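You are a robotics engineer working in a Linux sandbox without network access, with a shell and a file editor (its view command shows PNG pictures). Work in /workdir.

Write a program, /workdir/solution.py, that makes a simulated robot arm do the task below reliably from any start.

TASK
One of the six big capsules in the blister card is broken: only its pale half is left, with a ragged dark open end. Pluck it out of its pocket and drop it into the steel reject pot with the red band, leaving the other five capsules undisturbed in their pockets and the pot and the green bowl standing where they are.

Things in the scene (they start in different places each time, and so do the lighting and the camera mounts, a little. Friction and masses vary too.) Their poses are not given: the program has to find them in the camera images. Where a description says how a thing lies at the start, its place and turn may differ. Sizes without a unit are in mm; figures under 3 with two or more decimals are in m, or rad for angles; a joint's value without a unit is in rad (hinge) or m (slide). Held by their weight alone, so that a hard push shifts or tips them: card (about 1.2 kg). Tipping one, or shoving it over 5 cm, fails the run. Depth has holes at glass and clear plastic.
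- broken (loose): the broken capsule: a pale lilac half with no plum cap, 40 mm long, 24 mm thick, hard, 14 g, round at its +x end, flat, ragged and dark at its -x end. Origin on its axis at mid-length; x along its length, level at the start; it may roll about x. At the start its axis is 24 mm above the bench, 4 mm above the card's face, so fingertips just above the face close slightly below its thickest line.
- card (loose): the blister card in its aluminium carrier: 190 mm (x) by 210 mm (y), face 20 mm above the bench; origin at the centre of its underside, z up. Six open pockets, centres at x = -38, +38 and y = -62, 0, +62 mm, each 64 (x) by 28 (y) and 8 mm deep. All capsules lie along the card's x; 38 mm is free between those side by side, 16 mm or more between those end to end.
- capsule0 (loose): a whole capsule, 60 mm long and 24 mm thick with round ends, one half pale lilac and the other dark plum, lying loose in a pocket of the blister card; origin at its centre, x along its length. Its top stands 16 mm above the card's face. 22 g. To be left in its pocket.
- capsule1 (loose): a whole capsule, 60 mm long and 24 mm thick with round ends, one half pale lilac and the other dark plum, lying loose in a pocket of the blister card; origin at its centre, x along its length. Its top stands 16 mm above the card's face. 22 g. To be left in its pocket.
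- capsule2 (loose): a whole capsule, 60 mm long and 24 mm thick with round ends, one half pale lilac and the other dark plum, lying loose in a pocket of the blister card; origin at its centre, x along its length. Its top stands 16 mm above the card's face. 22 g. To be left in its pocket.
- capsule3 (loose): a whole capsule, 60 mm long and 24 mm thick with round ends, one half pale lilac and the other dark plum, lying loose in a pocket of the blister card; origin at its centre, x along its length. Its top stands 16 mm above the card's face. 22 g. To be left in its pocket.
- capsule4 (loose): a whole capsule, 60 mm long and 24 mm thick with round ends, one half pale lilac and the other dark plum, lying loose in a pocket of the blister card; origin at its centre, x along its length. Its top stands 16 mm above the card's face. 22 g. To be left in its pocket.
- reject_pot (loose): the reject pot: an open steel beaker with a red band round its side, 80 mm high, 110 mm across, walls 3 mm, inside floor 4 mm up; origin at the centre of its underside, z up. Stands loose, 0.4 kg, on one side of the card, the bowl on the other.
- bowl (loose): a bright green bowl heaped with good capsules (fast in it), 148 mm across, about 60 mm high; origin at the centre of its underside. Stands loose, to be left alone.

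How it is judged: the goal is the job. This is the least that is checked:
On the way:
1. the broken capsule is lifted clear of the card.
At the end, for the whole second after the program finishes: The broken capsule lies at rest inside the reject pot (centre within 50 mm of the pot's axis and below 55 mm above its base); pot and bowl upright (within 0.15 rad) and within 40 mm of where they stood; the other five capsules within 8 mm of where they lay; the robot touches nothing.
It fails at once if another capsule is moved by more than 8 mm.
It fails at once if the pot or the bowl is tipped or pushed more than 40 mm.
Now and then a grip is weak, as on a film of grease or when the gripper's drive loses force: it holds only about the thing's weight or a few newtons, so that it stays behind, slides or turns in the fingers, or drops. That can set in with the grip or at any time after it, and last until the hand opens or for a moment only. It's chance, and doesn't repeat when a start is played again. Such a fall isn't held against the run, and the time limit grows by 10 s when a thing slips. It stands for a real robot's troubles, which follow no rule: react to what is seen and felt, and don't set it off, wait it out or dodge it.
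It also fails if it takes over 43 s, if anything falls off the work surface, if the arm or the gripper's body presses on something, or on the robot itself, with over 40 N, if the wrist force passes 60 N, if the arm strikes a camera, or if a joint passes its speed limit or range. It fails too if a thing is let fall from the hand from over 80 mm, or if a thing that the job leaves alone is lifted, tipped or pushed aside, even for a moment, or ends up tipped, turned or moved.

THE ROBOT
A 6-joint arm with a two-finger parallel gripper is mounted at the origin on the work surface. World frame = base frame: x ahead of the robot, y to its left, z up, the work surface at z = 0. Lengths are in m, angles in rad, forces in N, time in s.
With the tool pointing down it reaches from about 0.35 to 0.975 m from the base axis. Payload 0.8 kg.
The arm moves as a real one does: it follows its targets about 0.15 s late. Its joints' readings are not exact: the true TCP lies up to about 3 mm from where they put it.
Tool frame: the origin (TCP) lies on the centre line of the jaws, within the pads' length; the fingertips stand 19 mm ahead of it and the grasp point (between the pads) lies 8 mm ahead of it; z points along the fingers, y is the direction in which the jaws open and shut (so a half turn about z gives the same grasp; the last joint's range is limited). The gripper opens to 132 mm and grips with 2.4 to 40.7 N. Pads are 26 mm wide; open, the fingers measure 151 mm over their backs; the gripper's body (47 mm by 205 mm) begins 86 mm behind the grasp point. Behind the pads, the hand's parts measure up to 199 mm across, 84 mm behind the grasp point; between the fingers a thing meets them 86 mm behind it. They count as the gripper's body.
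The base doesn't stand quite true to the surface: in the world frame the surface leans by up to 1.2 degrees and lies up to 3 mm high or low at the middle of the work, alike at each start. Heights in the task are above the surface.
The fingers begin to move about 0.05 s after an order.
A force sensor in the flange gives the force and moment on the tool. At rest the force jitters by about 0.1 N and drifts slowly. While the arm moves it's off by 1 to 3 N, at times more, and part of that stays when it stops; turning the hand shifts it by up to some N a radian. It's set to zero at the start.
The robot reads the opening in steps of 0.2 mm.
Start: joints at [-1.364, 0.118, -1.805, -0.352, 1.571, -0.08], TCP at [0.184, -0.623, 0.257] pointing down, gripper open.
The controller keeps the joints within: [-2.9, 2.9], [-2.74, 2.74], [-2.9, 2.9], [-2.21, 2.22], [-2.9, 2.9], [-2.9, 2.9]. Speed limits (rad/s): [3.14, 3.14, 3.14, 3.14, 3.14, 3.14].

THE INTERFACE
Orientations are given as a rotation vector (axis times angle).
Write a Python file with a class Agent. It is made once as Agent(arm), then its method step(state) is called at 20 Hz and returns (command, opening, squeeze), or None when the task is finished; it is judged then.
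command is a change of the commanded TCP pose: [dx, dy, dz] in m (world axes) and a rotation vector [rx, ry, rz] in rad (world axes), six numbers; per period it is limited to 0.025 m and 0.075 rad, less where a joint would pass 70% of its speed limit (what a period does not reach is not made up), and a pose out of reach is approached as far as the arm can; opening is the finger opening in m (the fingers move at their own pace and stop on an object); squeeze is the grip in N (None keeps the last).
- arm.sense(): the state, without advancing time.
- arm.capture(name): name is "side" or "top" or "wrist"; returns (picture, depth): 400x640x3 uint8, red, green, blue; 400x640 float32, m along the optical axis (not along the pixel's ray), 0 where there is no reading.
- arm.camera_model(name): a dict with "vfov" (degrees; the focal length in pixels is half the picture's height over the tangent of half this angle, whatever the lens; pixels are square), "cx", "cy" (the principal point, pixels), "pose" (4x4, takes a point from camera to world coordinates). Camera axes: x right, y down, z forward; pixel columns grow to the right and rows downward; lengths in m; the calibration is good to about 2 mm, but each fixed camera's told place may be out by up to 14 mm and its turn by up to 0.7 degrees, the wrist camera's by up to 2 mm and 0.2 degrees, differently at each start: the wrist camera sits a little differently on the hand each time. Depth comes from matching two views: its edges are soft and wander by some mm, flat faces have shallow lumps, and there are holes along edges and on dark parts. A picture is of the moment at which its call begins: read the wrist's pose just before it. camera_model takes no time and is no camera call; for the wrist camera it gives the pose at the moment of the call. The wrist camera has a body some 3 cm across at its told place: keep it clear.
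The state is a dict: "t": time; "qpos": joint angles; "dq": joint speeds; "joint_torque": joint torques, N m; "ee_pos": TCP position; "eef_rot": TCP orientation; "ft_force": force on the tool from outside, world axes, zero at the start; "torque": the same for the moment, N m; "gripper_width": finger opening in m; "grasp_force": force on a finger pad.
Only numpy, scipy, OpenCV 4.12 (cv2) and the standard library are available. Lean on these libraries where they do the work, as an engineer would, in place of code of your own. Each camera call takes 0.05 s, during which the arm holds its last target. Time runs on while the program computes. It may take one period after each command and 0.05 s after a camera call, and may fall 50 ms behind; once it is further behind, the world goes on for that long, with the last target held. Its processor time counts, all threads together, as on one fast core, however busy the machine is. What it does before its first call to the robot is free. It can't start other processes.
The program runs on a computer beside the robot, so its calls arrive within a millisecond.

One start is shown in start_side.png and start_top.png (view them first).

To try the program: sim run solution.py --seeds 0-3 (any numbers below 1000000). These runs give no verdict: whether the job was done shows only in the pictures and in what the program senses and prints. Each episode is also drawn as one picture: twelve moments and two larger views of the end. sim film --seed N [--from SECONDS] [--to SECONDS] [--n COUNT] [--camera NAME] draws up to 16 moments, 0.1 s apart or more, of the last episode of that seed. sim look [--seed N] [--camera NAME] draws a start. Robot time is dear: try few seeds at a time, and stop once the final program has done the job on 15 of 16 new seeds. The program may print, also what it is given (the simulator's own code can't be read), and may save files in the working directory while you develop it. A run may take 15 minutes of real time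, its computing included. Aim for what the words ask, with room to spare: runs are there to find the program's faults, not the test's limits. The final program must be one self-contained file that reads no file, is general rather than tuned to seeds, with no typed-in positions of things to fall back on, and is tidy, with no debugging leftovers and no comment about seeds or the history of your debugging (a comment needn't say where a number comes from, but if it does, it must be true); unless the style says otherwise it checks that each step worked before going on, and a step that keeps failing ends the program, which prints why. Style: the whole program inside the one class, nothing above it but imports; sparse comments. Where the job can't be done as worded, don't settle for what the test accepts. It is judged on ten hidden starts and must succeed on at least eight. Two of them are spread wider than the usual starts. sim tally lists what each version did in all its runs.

View /workdir/start_side.png

View /workdir/start_top.png

```bash
cd /workdir; ls -la; sim --help; sim run --help; sim look --help; sim film --help; nproc; python3 -V
```

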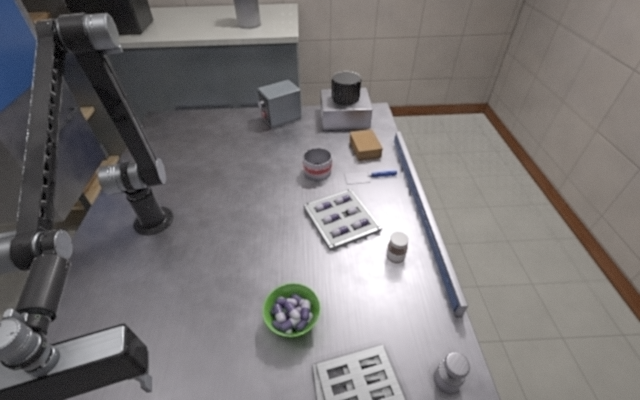

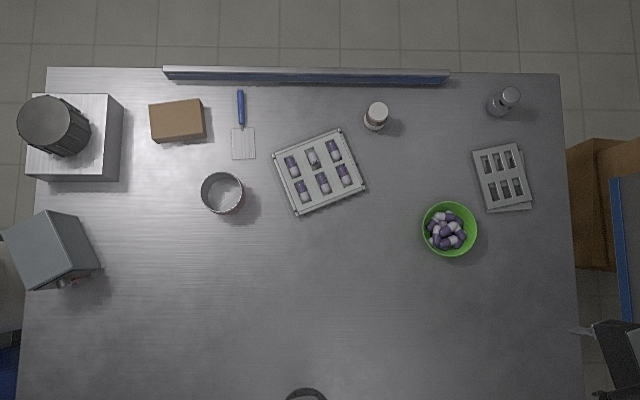

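```text
total 648
drwxr-xr-x  3 agent agent   4096 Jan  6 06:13 .
drwxr-xr-x 23 root  root    4096 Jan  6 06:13 ..
drwxr-xr-x  2 agent agent   4096 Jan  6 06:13 pics
-rw-r--r--  1 agent agent 321181 Jan  1  1970 start_side.png
-rw-r--r--  1 agent agent 327213 Jan  1  1970 start_top.png
usage: sim [-h] {run,look,film,tally} ...

positional arguments:
  {run,look,film,tally}

options:
  -h, --help            show this help message and exit
usage: sim run [-h] [--seeds SEEDS] [--film] program

positional arguments:
  program

options:
  -h, --help     show this help message and exit
  --seeds SEEDS
  --film
usage: sim look [-h] [--seed SEED] [--camera CAMERA]

options:
  -h, --help       show this help message and exit
  --seed SEED
  --camera CAMERA
usage: sim film [-h] [--seed SEED] [--from START] [--to STOP] [--n N]
                [--camera CAMERA]

options:
  -h, --help       show this help message and exit
  --seed SEED
  --from START
  --to STOP
  --n N
  --camera CAMERA
4
Python 3.13.15
```

```bash
cd /workdir; for s in 1 2 3 4 5 6; do sim look --seed $s --camera top; done; sim look --seed 1 --camera wrist; ls pics; sim tally; python3 -c "import cv2, scipy; print(cv2.__version__, scipy.__version__)"; python3 -c "import matplotlib"
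```

```text
picture: /workdir/pics/look_1.png
picture: /workdir/pics/look_2.png
picture: /workdir/pics/look_3.png
picture: /workdir/pics/look_4.png
picture: /workdir/pics/look_5.png
picture: /workdir/pics/look_6.png
picture: /workdir/pics/look_7.png
look_1.png
look_2.png
look_3.png
look_4.png
look_5.png
look_6.png
look_7.png
no runs yet
4.12.0 1.16.1
Traceback (most recent call last):
  File "<string>", line 1, in <module>
    import matplotlib
ModuleNotFoundError: No module named 'matplotlib'
```

```bash
cd /workdir; python3 -c "
import cv2,numpy as np
im=[cv2.imread(f'pics/look_{i}.png') for i in range(1,8)]
print([i.shape for i in im])
cv2.imwrite('m.png',np.vstack([np.hstack(im[0:2]),np.hstack(im[2:4]),np.hstack(im[4:6])]))"
```

View /workdir/m.png

View /workdir/pics/look_7.png

```text
[(400, 640, 3), (400, 640, 3), (400, 640, 3), (400, 640, 3), (400, 640, 3), (400, 640, 3), (400, 640, 3)]
```

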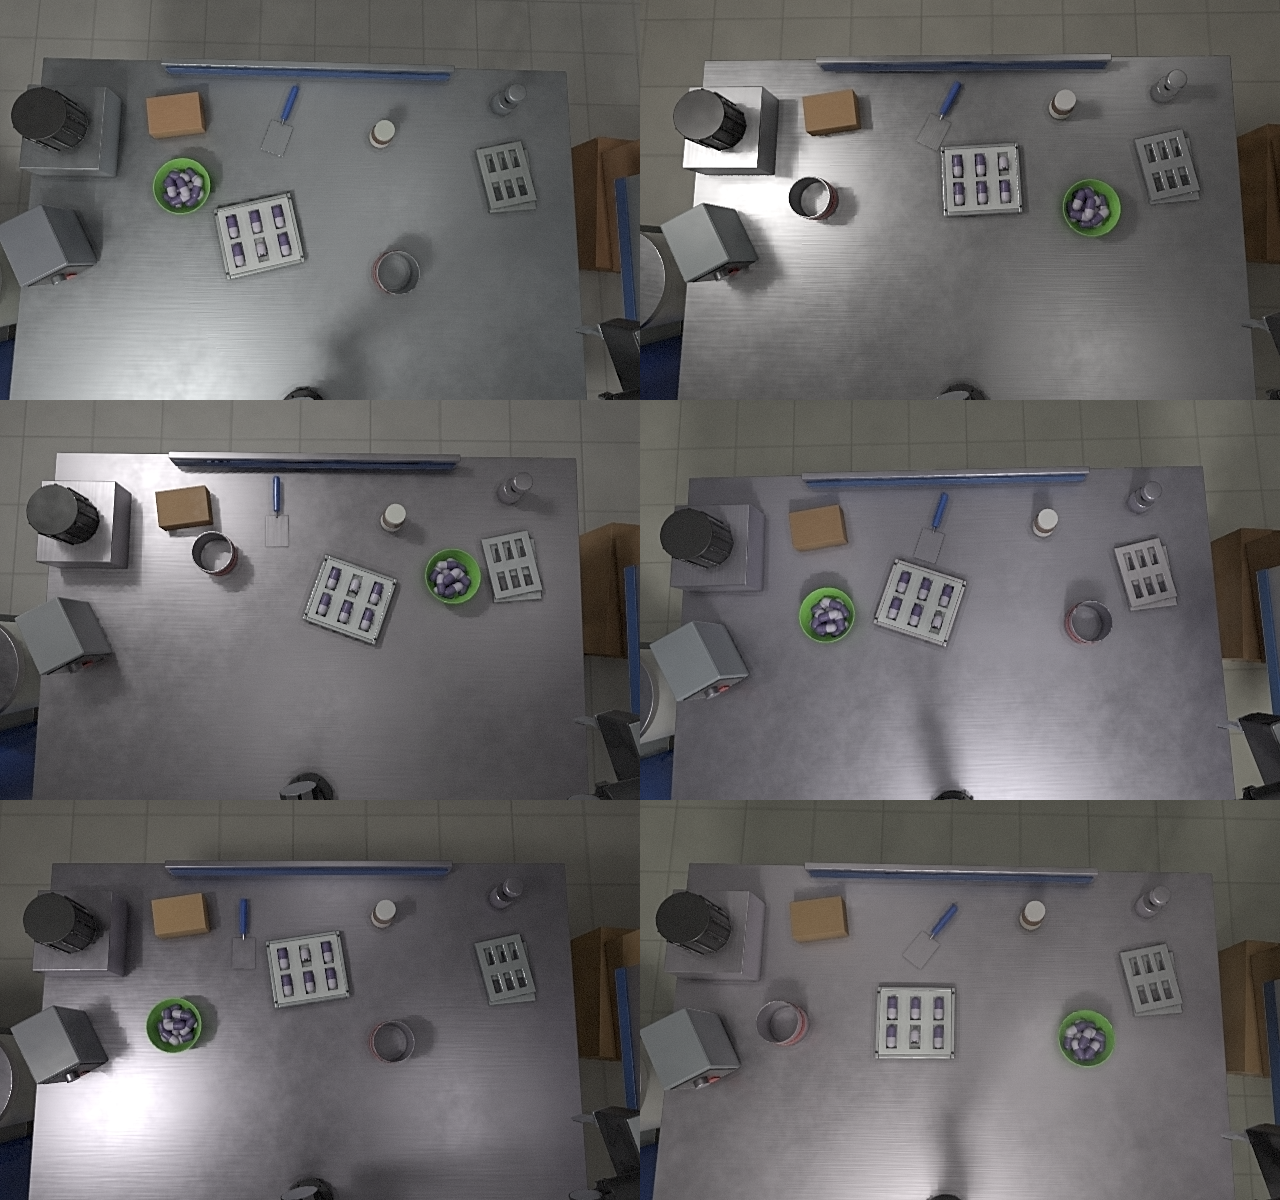

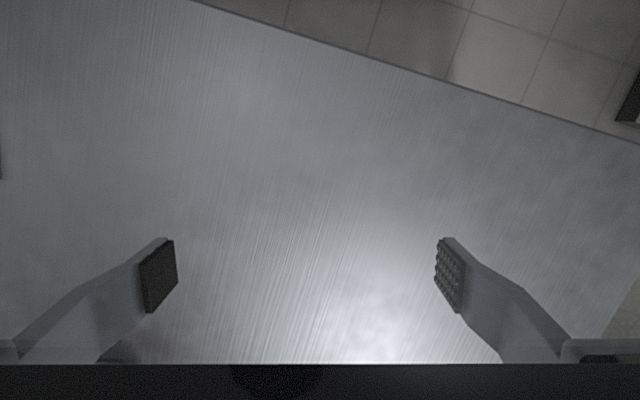

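```bash
cd /workdir; mkdir -p data; cat > probe.py <<'E'
import numpy as np, pickle, time, os
from scipy.spatial.transform import Rotation as R
class Agent:
    def __init__(s, arm):
        s.arm=arm; s.d={}
        s.g=s.run()
    def grab(s,n,tag):
        st=s.arm.sense(); m=s.arm.camera_model(n); im,dp=s.arm.capture(n)
        s.d[tag]=(im,dp,m,st)
    def run(s):
        st=s.arm.sense(); print(st)
        for n in ['top','side','wrist']:
            s.grab(n,n); print(n,s.d[n][2])
        pickle.dump(s.d,open(f'data/start_{time.time_ns()}.pkl','wb'))
        yield (np.zeros(6),0.13,None)
    def step(s,st):
        return next(s.g,None)
E
sim run probe.py --seeds 0-5; ls data pics
```

```text
seed 0: ran (1.5 s)
  peaks (forces smoothed over 0.04 s; joint_speed as a share of its limit): {'wrist_N': 2.88, 'joint_speed': 0.04}
  printed:
    {'t': 0.0, 'qpos': array([-1.35852466,  0.12509496, -1.81618819, -0.33886078,  1.57644978,
           -0.08014495]), 'dq': array([-0.00172053, -0.02728369,  0.09129612, -0.09962606, -0.03284589,
           -0.00060208]), 'joint_torque': array([-1.66011963e-01, -1.19313758e+01,  1.04603309e+01, -1.75000568e+00,
           -8.57854997e-03,  3.45778884e-03]), 'ee_pos': array([ 0.18688313, -0.61551816,  0.24396722]), 'eef_rot': array([-2.50103166,  1.85915373,  0.03126865]), 'ft_force': array([0., 0., 0.]), 'torque': array([-6.09818517e-05, -8.58034136e-04,  5.19033772e-04]), 'grasp_force': 0.0, 'gripper_width': 0.132436}
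    top {'vfov': 49.51207081973554, 'cx': 317.39717217673814, 'cy': 201.73679775051446, 'pose': array([[ 0.00537233, -0.9909493 ,  0.1341291 ,  0.3881832 ],
           [-0.99997303, -0.00465204,  0.00568294, -0.0209325 ],
           [-0.00500753, -0.13415602, -0.99094757,  1.19261758],
           [ 0.        ,  0.        ,  0.        ,  1.        ]])}
    side {'vfov': 59.96842478535995, 'cx': 315.8449273775899, 'cy': 197.14967690526163, 'pose': array([[ 0.99940085, -0.02769016,  0.02076506,  0.51235493],
           [-0.03425344, -0.70525825,  0.70812252, -0.83397297],
           [-0.00496329, -0.70840953, -0.70578418,  0.85767569],
           [ 0.        ,  0.        ,  0.        ,  1.        ]])}
    wrist {'vfov': 59.42807538861147, 'cx': 321.2094964584571, 'cy': 203.9166666433134, 'pose': array([[-0.95760256, -0.27721026, -0.07843342,  0.20171539],
           [-0.28801237,  0.91475012,  0.28333918, -0.6921169 ],
           [-0.00679755,  0.29391612, -0.95580704,  0.38638615],
           [ 0.        ,  0.        ,  0.        ,  1.        ]])}
seed 1: ran (1.5 s)
  peaks (forces smoothed over 0.04 s; joint_speed as a share of its limit): {'wrist_N': 2.88, 'joint_speed': 0.04}
  printed:
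    {'t': 0.0, 'qpos': array([-1.35851764,  0.12510139, -1.81619798, -0.33886776,  1.57645176,
           -0.08012639]), 'dq': array([-0.0038683 , -0.02576966,  0.09175421, -0.0984627 , -0.02686932,
            0.00210791]), 'joint_torque': array([-1.64144782e-01, -1.19426666e+01,  1.04645924e+01, -1.74872698e+00,
            9.36183958e-04,  8.03186927e-03]), 'ee_pos': array([ 0.18688743, -0.61551479,  0.24395843]), 'eef_rot': array([-2.50101493,  1.85916382,  0.03127787]), 'ft_force': array([0., 0., 0.]), 'torque': array([0.0099451 , 0.00662969, 0.00374742]), 'grasp_force': 0.0, 'gripper_width': 0.132436}
    top {'vfov': 49.51207081973554, 'cx': 317.39717217673814, 'cy': 201.73679775051446, 'pose': array([[ 0.01434354, -0.99019715,  0.13893838,  0.37793637],
           [-0.99976039, -0.01650037, -0.01438413,  0.00286798],
           [ 0.01653566, -0.13869877, -0.99019656,  1.16813267],
           [ 0.        ,  0.        ,  0.        ,  1.        ]])}
    side {'vfov': 59.96842478535995, 'cx': 315.8449273775899, 'cy': 197.14967690526163, 'pose': array([[ 0.99997656,  0.00646699, -0.00224963,  0.52909305],
           [ 0.00612916, -0.698976  ,  0.71511886, -0.83735639],
           [ 0.00305223, -0.71511589, -0.69899925,  0.85464173],
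           [ 0.        ,  0.        ,  0.        ,  1.        ]])}
    wrist {'vfov': 59.42807538861147, 'cx': 321.2094964584571, 'cy': 203.9166666433134, 'pose': array([[-0.95760256, -0.27721026, -0.07843342,  0.20171446],
           [-0.28801237,  0.91475012,  0.28333918, -0.69211712],
           [-0.00679755,  0.29391612, -0.95580704,  0.3863868 ],
           [ 0.        ,  0.        ,  0.        ,  1.        ]])}
seed 2: ran (1.5 s)
  peaks (forces smoothed over 0.04 s; joint_speed as a share of its limit): {'wrist_N': 2.88, 'joint_speed': 0.04}
  printed:
    {'t': 0.0, 'qpos': array([-1.3585082 ,  0.12510163, -1.81619347, -0.33886143,  1.57644413,
           -0.08012076]), 'dq': array([-0.00425561, -0.0277088 ,  0.09638146, -0.09721284, -0.02837425,
           -0.00288583]), 'joint_torque': array([-1.65981031e-01, -1.19502565e+01,  1.04599944e+01, -1.75017732e+00,
           -7.79726267e-03, -6.18865589e-03]), 'ee_pos': array([ 0.18689174, -0.61551373,  0.24395994]), 'eef_rot': array([-2.50102214,  1.85916155,  0.03128846]), 'ft_force': array([0., 0., 0.]), 'torque': array([-0.00015267,  0.00144481,  0.00108952]), 'grasp_force': 0.0, 'gripper_width': 0.132436}
    top {'vfov': 49.51207081973554, 'cx': 317.39717217673814, 'cy': 201.73679775051446, 'pose': array([[ 0.00154934, -0.9907334 ,  0.13581209,  0.38264917],
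           [-0.9993114 ,  0.0035009 ,  0.03693877, -0.0296599 ],
           [-0.03707194, -0.1357758 , -0.99004576,  1.17823393],
           [ 0.        ,  0.        ,  0.        ,  1.        ]])}
    side {'vfov': 59.96842478535995, 'cx': 315.8449273775899, 'cy': 197.14967690526163, 'pose': array([[ 0.99934095,  0.02378496,  0.02742158,  0.51619375],
           [-0.00331264, -0.69251331,  0.72139749, -0.82155855],
           [ 0.03614822, -0.72101289, -0.69197812,  0.86409565],
           [ 0.        ,  0.        ,  0.        ,  1.        ]])}
    wrist {'vfov': 59.42807538861147, 'cx': 321.2094964584571, 'cy': 203.9166666433134, 'pose': array([[-0.95760256, -0.27721026, -0.07843342,  0.20171504],
           [-0.28801237,  0.91475012,  0.28333918, -0.69211676],
           [-0.00679755,  0.29391612, -0.95580704,  0.38638673],
           [ 0.        ,  0.        ,  0.        ,  1.        ]])}
seed 3: ran (1.5 s)
  peaks (forces smoothed over 0.04 s; joint_speed as a share of its limit): {'wrist_N': 2.88, 'joint_speed': 0.04}
  printed:
    {'t': 0.0, 'qpos': array([-1.358515  ,  0.12510037, -1.81620048, -0.33886223,  1.57646121,
           -0.08013009]), 'dq': array([-0.0047671 , -0.02476535,  0.0947463 , -0.09659459, -0.03086974,
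           -0.00215646]), 'joint_torque': array([-1.73187586e-01, -1.19630081e+01,  1.04580546e+01, -1.74051739e+00,
           -3.73414275e-03, -1.22111711e-03]), 'ee_pos': array([ 0.18689055, -0.61551172,  0.24395677]), 'eef_rot': array([-2.50101126,  1.85914912,  0.03127625]), 'ft_force': array([0., 0., 0.]), 'torque': array([-0.00782923,  0.00122627,  0.00596842]), 'grasp_force': 0.0, 'gripper_width': 0.132436}
    top {'vfov': 49.51207081973554, 'cx': 317.39717217673814, 'cy': 201.73679775051446, 'pose': array([[ 0.01523942, -0.99544233,  0.09413991,  0.41025442],
           [-0.99987359, -0.01474448,  0.00595086, -0.03281119],
           [-0.00453569, -0.0942187 , -0.99554119,  1.20976985],
           [ 0.        ,  0.        ,  0.        ,  1.        ]])}
    side {'vfov': 59.96842478535995, 'cx': 315.8449273775899, 'cy': 197.14967690526163, 'pose': array([[ 0.99962988,  0.02630128,  0.0069538 ,  0.5296321 ],
           [ 0.01367321, -0.70670052,  0.70738067, -0.81578242],
           [ 0.02351927, -0.70702377, -0.70679858,  0.85452602],
           [ 0.        ,  0.        ,  0.        ,  1.        ]])}
    wrist {'vfov': 59.42807538861147, 'cx': 321.2094964584571, 'cy': 203.9166666433134, 'pose': array([[-0.95760256, -0.27721026, -0.07843342,  0.20171533],
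           [-0.28801237,  0.91475012,  0.28333918, -0.69211658],
           [-0.00679755,  0.29391612, -0.95580704,  0.38638668],
           [ 0.        ,  0.        ,  0.        ,  1.        ]])}
seed 4: ran (1.5 s)
  peaks (forces smoothed over 0.04 s; joint_speed as a share of its limit): {'wrist_N': 2.88, 'joint_speed': 0.04}
  printed:
    {'t': 0.0, 'qpos': array([-1.35851599,  0.12510168, -1.81619545, -0.3388566 ,  1.57645323,
           -0.08013056]), 'dq': array([-0.00361309, -0.0255817 ,  0.09352299, -0.09971979, -0.03168968,
            0.00013672]), 'joint_torque': array([-1.67482640e-01, -1.19569371e+01,  1.04580160e+01, -1.74676280e+00,
           -1.54975841e-02, -4.69811038e-03]), 'ee_pos': array([ 0.18688845, -0.61551301,  0.243958  ]), 'eef_rot': array([-2.50101461,  1.85915236,  0.03128671]), 'ft_force': array([0., 0., 0.]), 'torque': array([ 0.00138884, -0.0025976 ,  0.0121555 ]), 'grasp_force': 0.0, 'gripper_width': 0.132436}
    top {'vfov': 49.51207081973554, 'cx': 317.39717217673814, 'cy': 201.73679775051446, 'pose': array([[-0.03236442, -0.99051366,  0.13354865,  0.39602745],
           [-0.99943184,  0.03333081,  0.0050063 , -0.02755592],
           [-0.0094101 , -0.13331074, -0.99102961,  1.1885056 ],
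           [ 0.        ,  0.        ,  0.        ,  1.        ]])}
    side {'vfov': 59.96842478535995, 'cx': 315.8449273775899, 'cy': 197.14967690526163, 'pose': array([[ 0.99807589, -0.04848906,  0.0386435 ,  0.50528168],
           [-0.06163864, -0.70835601,  0.7031589 , -0.82862109],
           [-0.00672216, -0.70418788, -0.70998186,  0.8527271 ],
           [ 0.        ,  0.        ,  0.        ,  1.        ]])}
    wrist {'vfov': 59.42807538861147, 'cx': 321.2094964584571, 'cy': 203.9166666433134, 'pose': array([[-0.95760256, -0.27721026, -0.07843342,  0.20171385],
           [-0.28801237,  0.91475012,  0.28333918, -0.69211747],
           [-0.00679755,  0.29391612, -0.95580704,  0.38638691],
           [ 0.        ,  0.        ,  0.        ,  1.        ]])}
seed 5: ran (1.5 s)
  peaks (forces smoothed over 0.04 s; joint_speed as a share of its limit): {'wrist_N': 2.88, 'joint_speed': 0.04}
  printed:
    {'t': 0.0, 'qpos': array([-1.35851447,  0.12509424, -1.81619727, -0.33887293,  1.57645456,
           -0.08013938]), 'dq': array([-0.00242969, -0.02303932,  0.09289222, -0.10110552, -0.02929895,
           -0.00065091]), 'joint_torque': array([-1.66630955e-01, -1.19727181e+01,  1.04493918e+01, -1.74279422e+00,
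           -1.78085510e-02,  4.02229579e-03]), 'ee_pos': array([ 0.1868902 , -0.61551518,  0.24396423]), 'eef_rot': array([-2.50103521,  1.85914753,  0.0312596 ]), 'ft_force': array([0., 0., 0.]), 'torque': array([-0.01169834, -0.00411443, -0.00099803]), 'grasp_force': 0.0, 'gripper_width': 0.132436}
    top {'vfov': 49.51207081973554, 'cx': 317.39717217673814, 'cy': 201.73679775051446, 'pose': array([[-0.01232333, -0.99190726,  0.12636506,  0.3855731 ],
           [-0.99992311,  0.01205019, -0.00292575, -0.02081997],
           [ 0.00137935, -0.1263914 , -0.99197949,  1.19844724],
           [ 0.        ,  0.        ,  0.        ,  1.        ]])}
    side {'vfov': 59.96842478535995, 'cx': 315.8449273775899, 'cy': 197.14967690526163, 'pose': array([[ 9.99994408e-01,  2.46438721e-03,  2.26070371e-03,
             5.14371667e-01],
           [ 8.88076463e-05, -6.95328131e-01,  7.18692411e-01,
            -8.38682543e-01],
           [ 3.34306727e-03, -7.18688191e-01, -6.95324462e-01,
             8.77190787e-01],
           [ 0.00000000e+00,  0.00000000e+00,  0.00000000e+00,
             1.00000000e+00]])}
    wrist {'vfov': 59.42807538861147, 'cx': 321.2094964584571, 'cy': 203.9166666433134, 'pose': array([[-0.95760256, -0.27721026, -0.07843342,  0.2017157 ],
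           [-0.28801237,  0.91475012,  0.28333918, -0.69211653],
           [-0.00679755,  0.29391612, -0.95580704,  0.38638638],
           [ 0.        ,  0.        ,  0.        ,  1.        ]])}
seed 0 drawn, picture: /workdir/pics/film_6_0.png
seed 1 drawn, picture: /workdir/pics/film_6_1.png
seed 2 drawn, picture: /workdir/pics/film_6_2.png
seed 3 drawn, picture: /workdir/pics/film_6_3.png
seed 4 drawn, picture: /workdir/pics/film_6_4.png
seed 5 drawn, picture: /workdir/pics/film_6_5.png
6 run
data:
start_1799216107836076446.pkl
start_1799216108262084810.pkl
start_1799216108429528054.pkl
start_1799216108935086712.pkl
start_1799216112603284799.pkl
start_1799216112755541281.pkl

pics:
film_6_0.png
film_6_1.png
film_6_2.png
film_6_3.png
film_6_4.png
film_6_5.png
look_1.png
look_2.png
look_3.png
look_4.png
look_5.png
look_6.png
look_7.png
```

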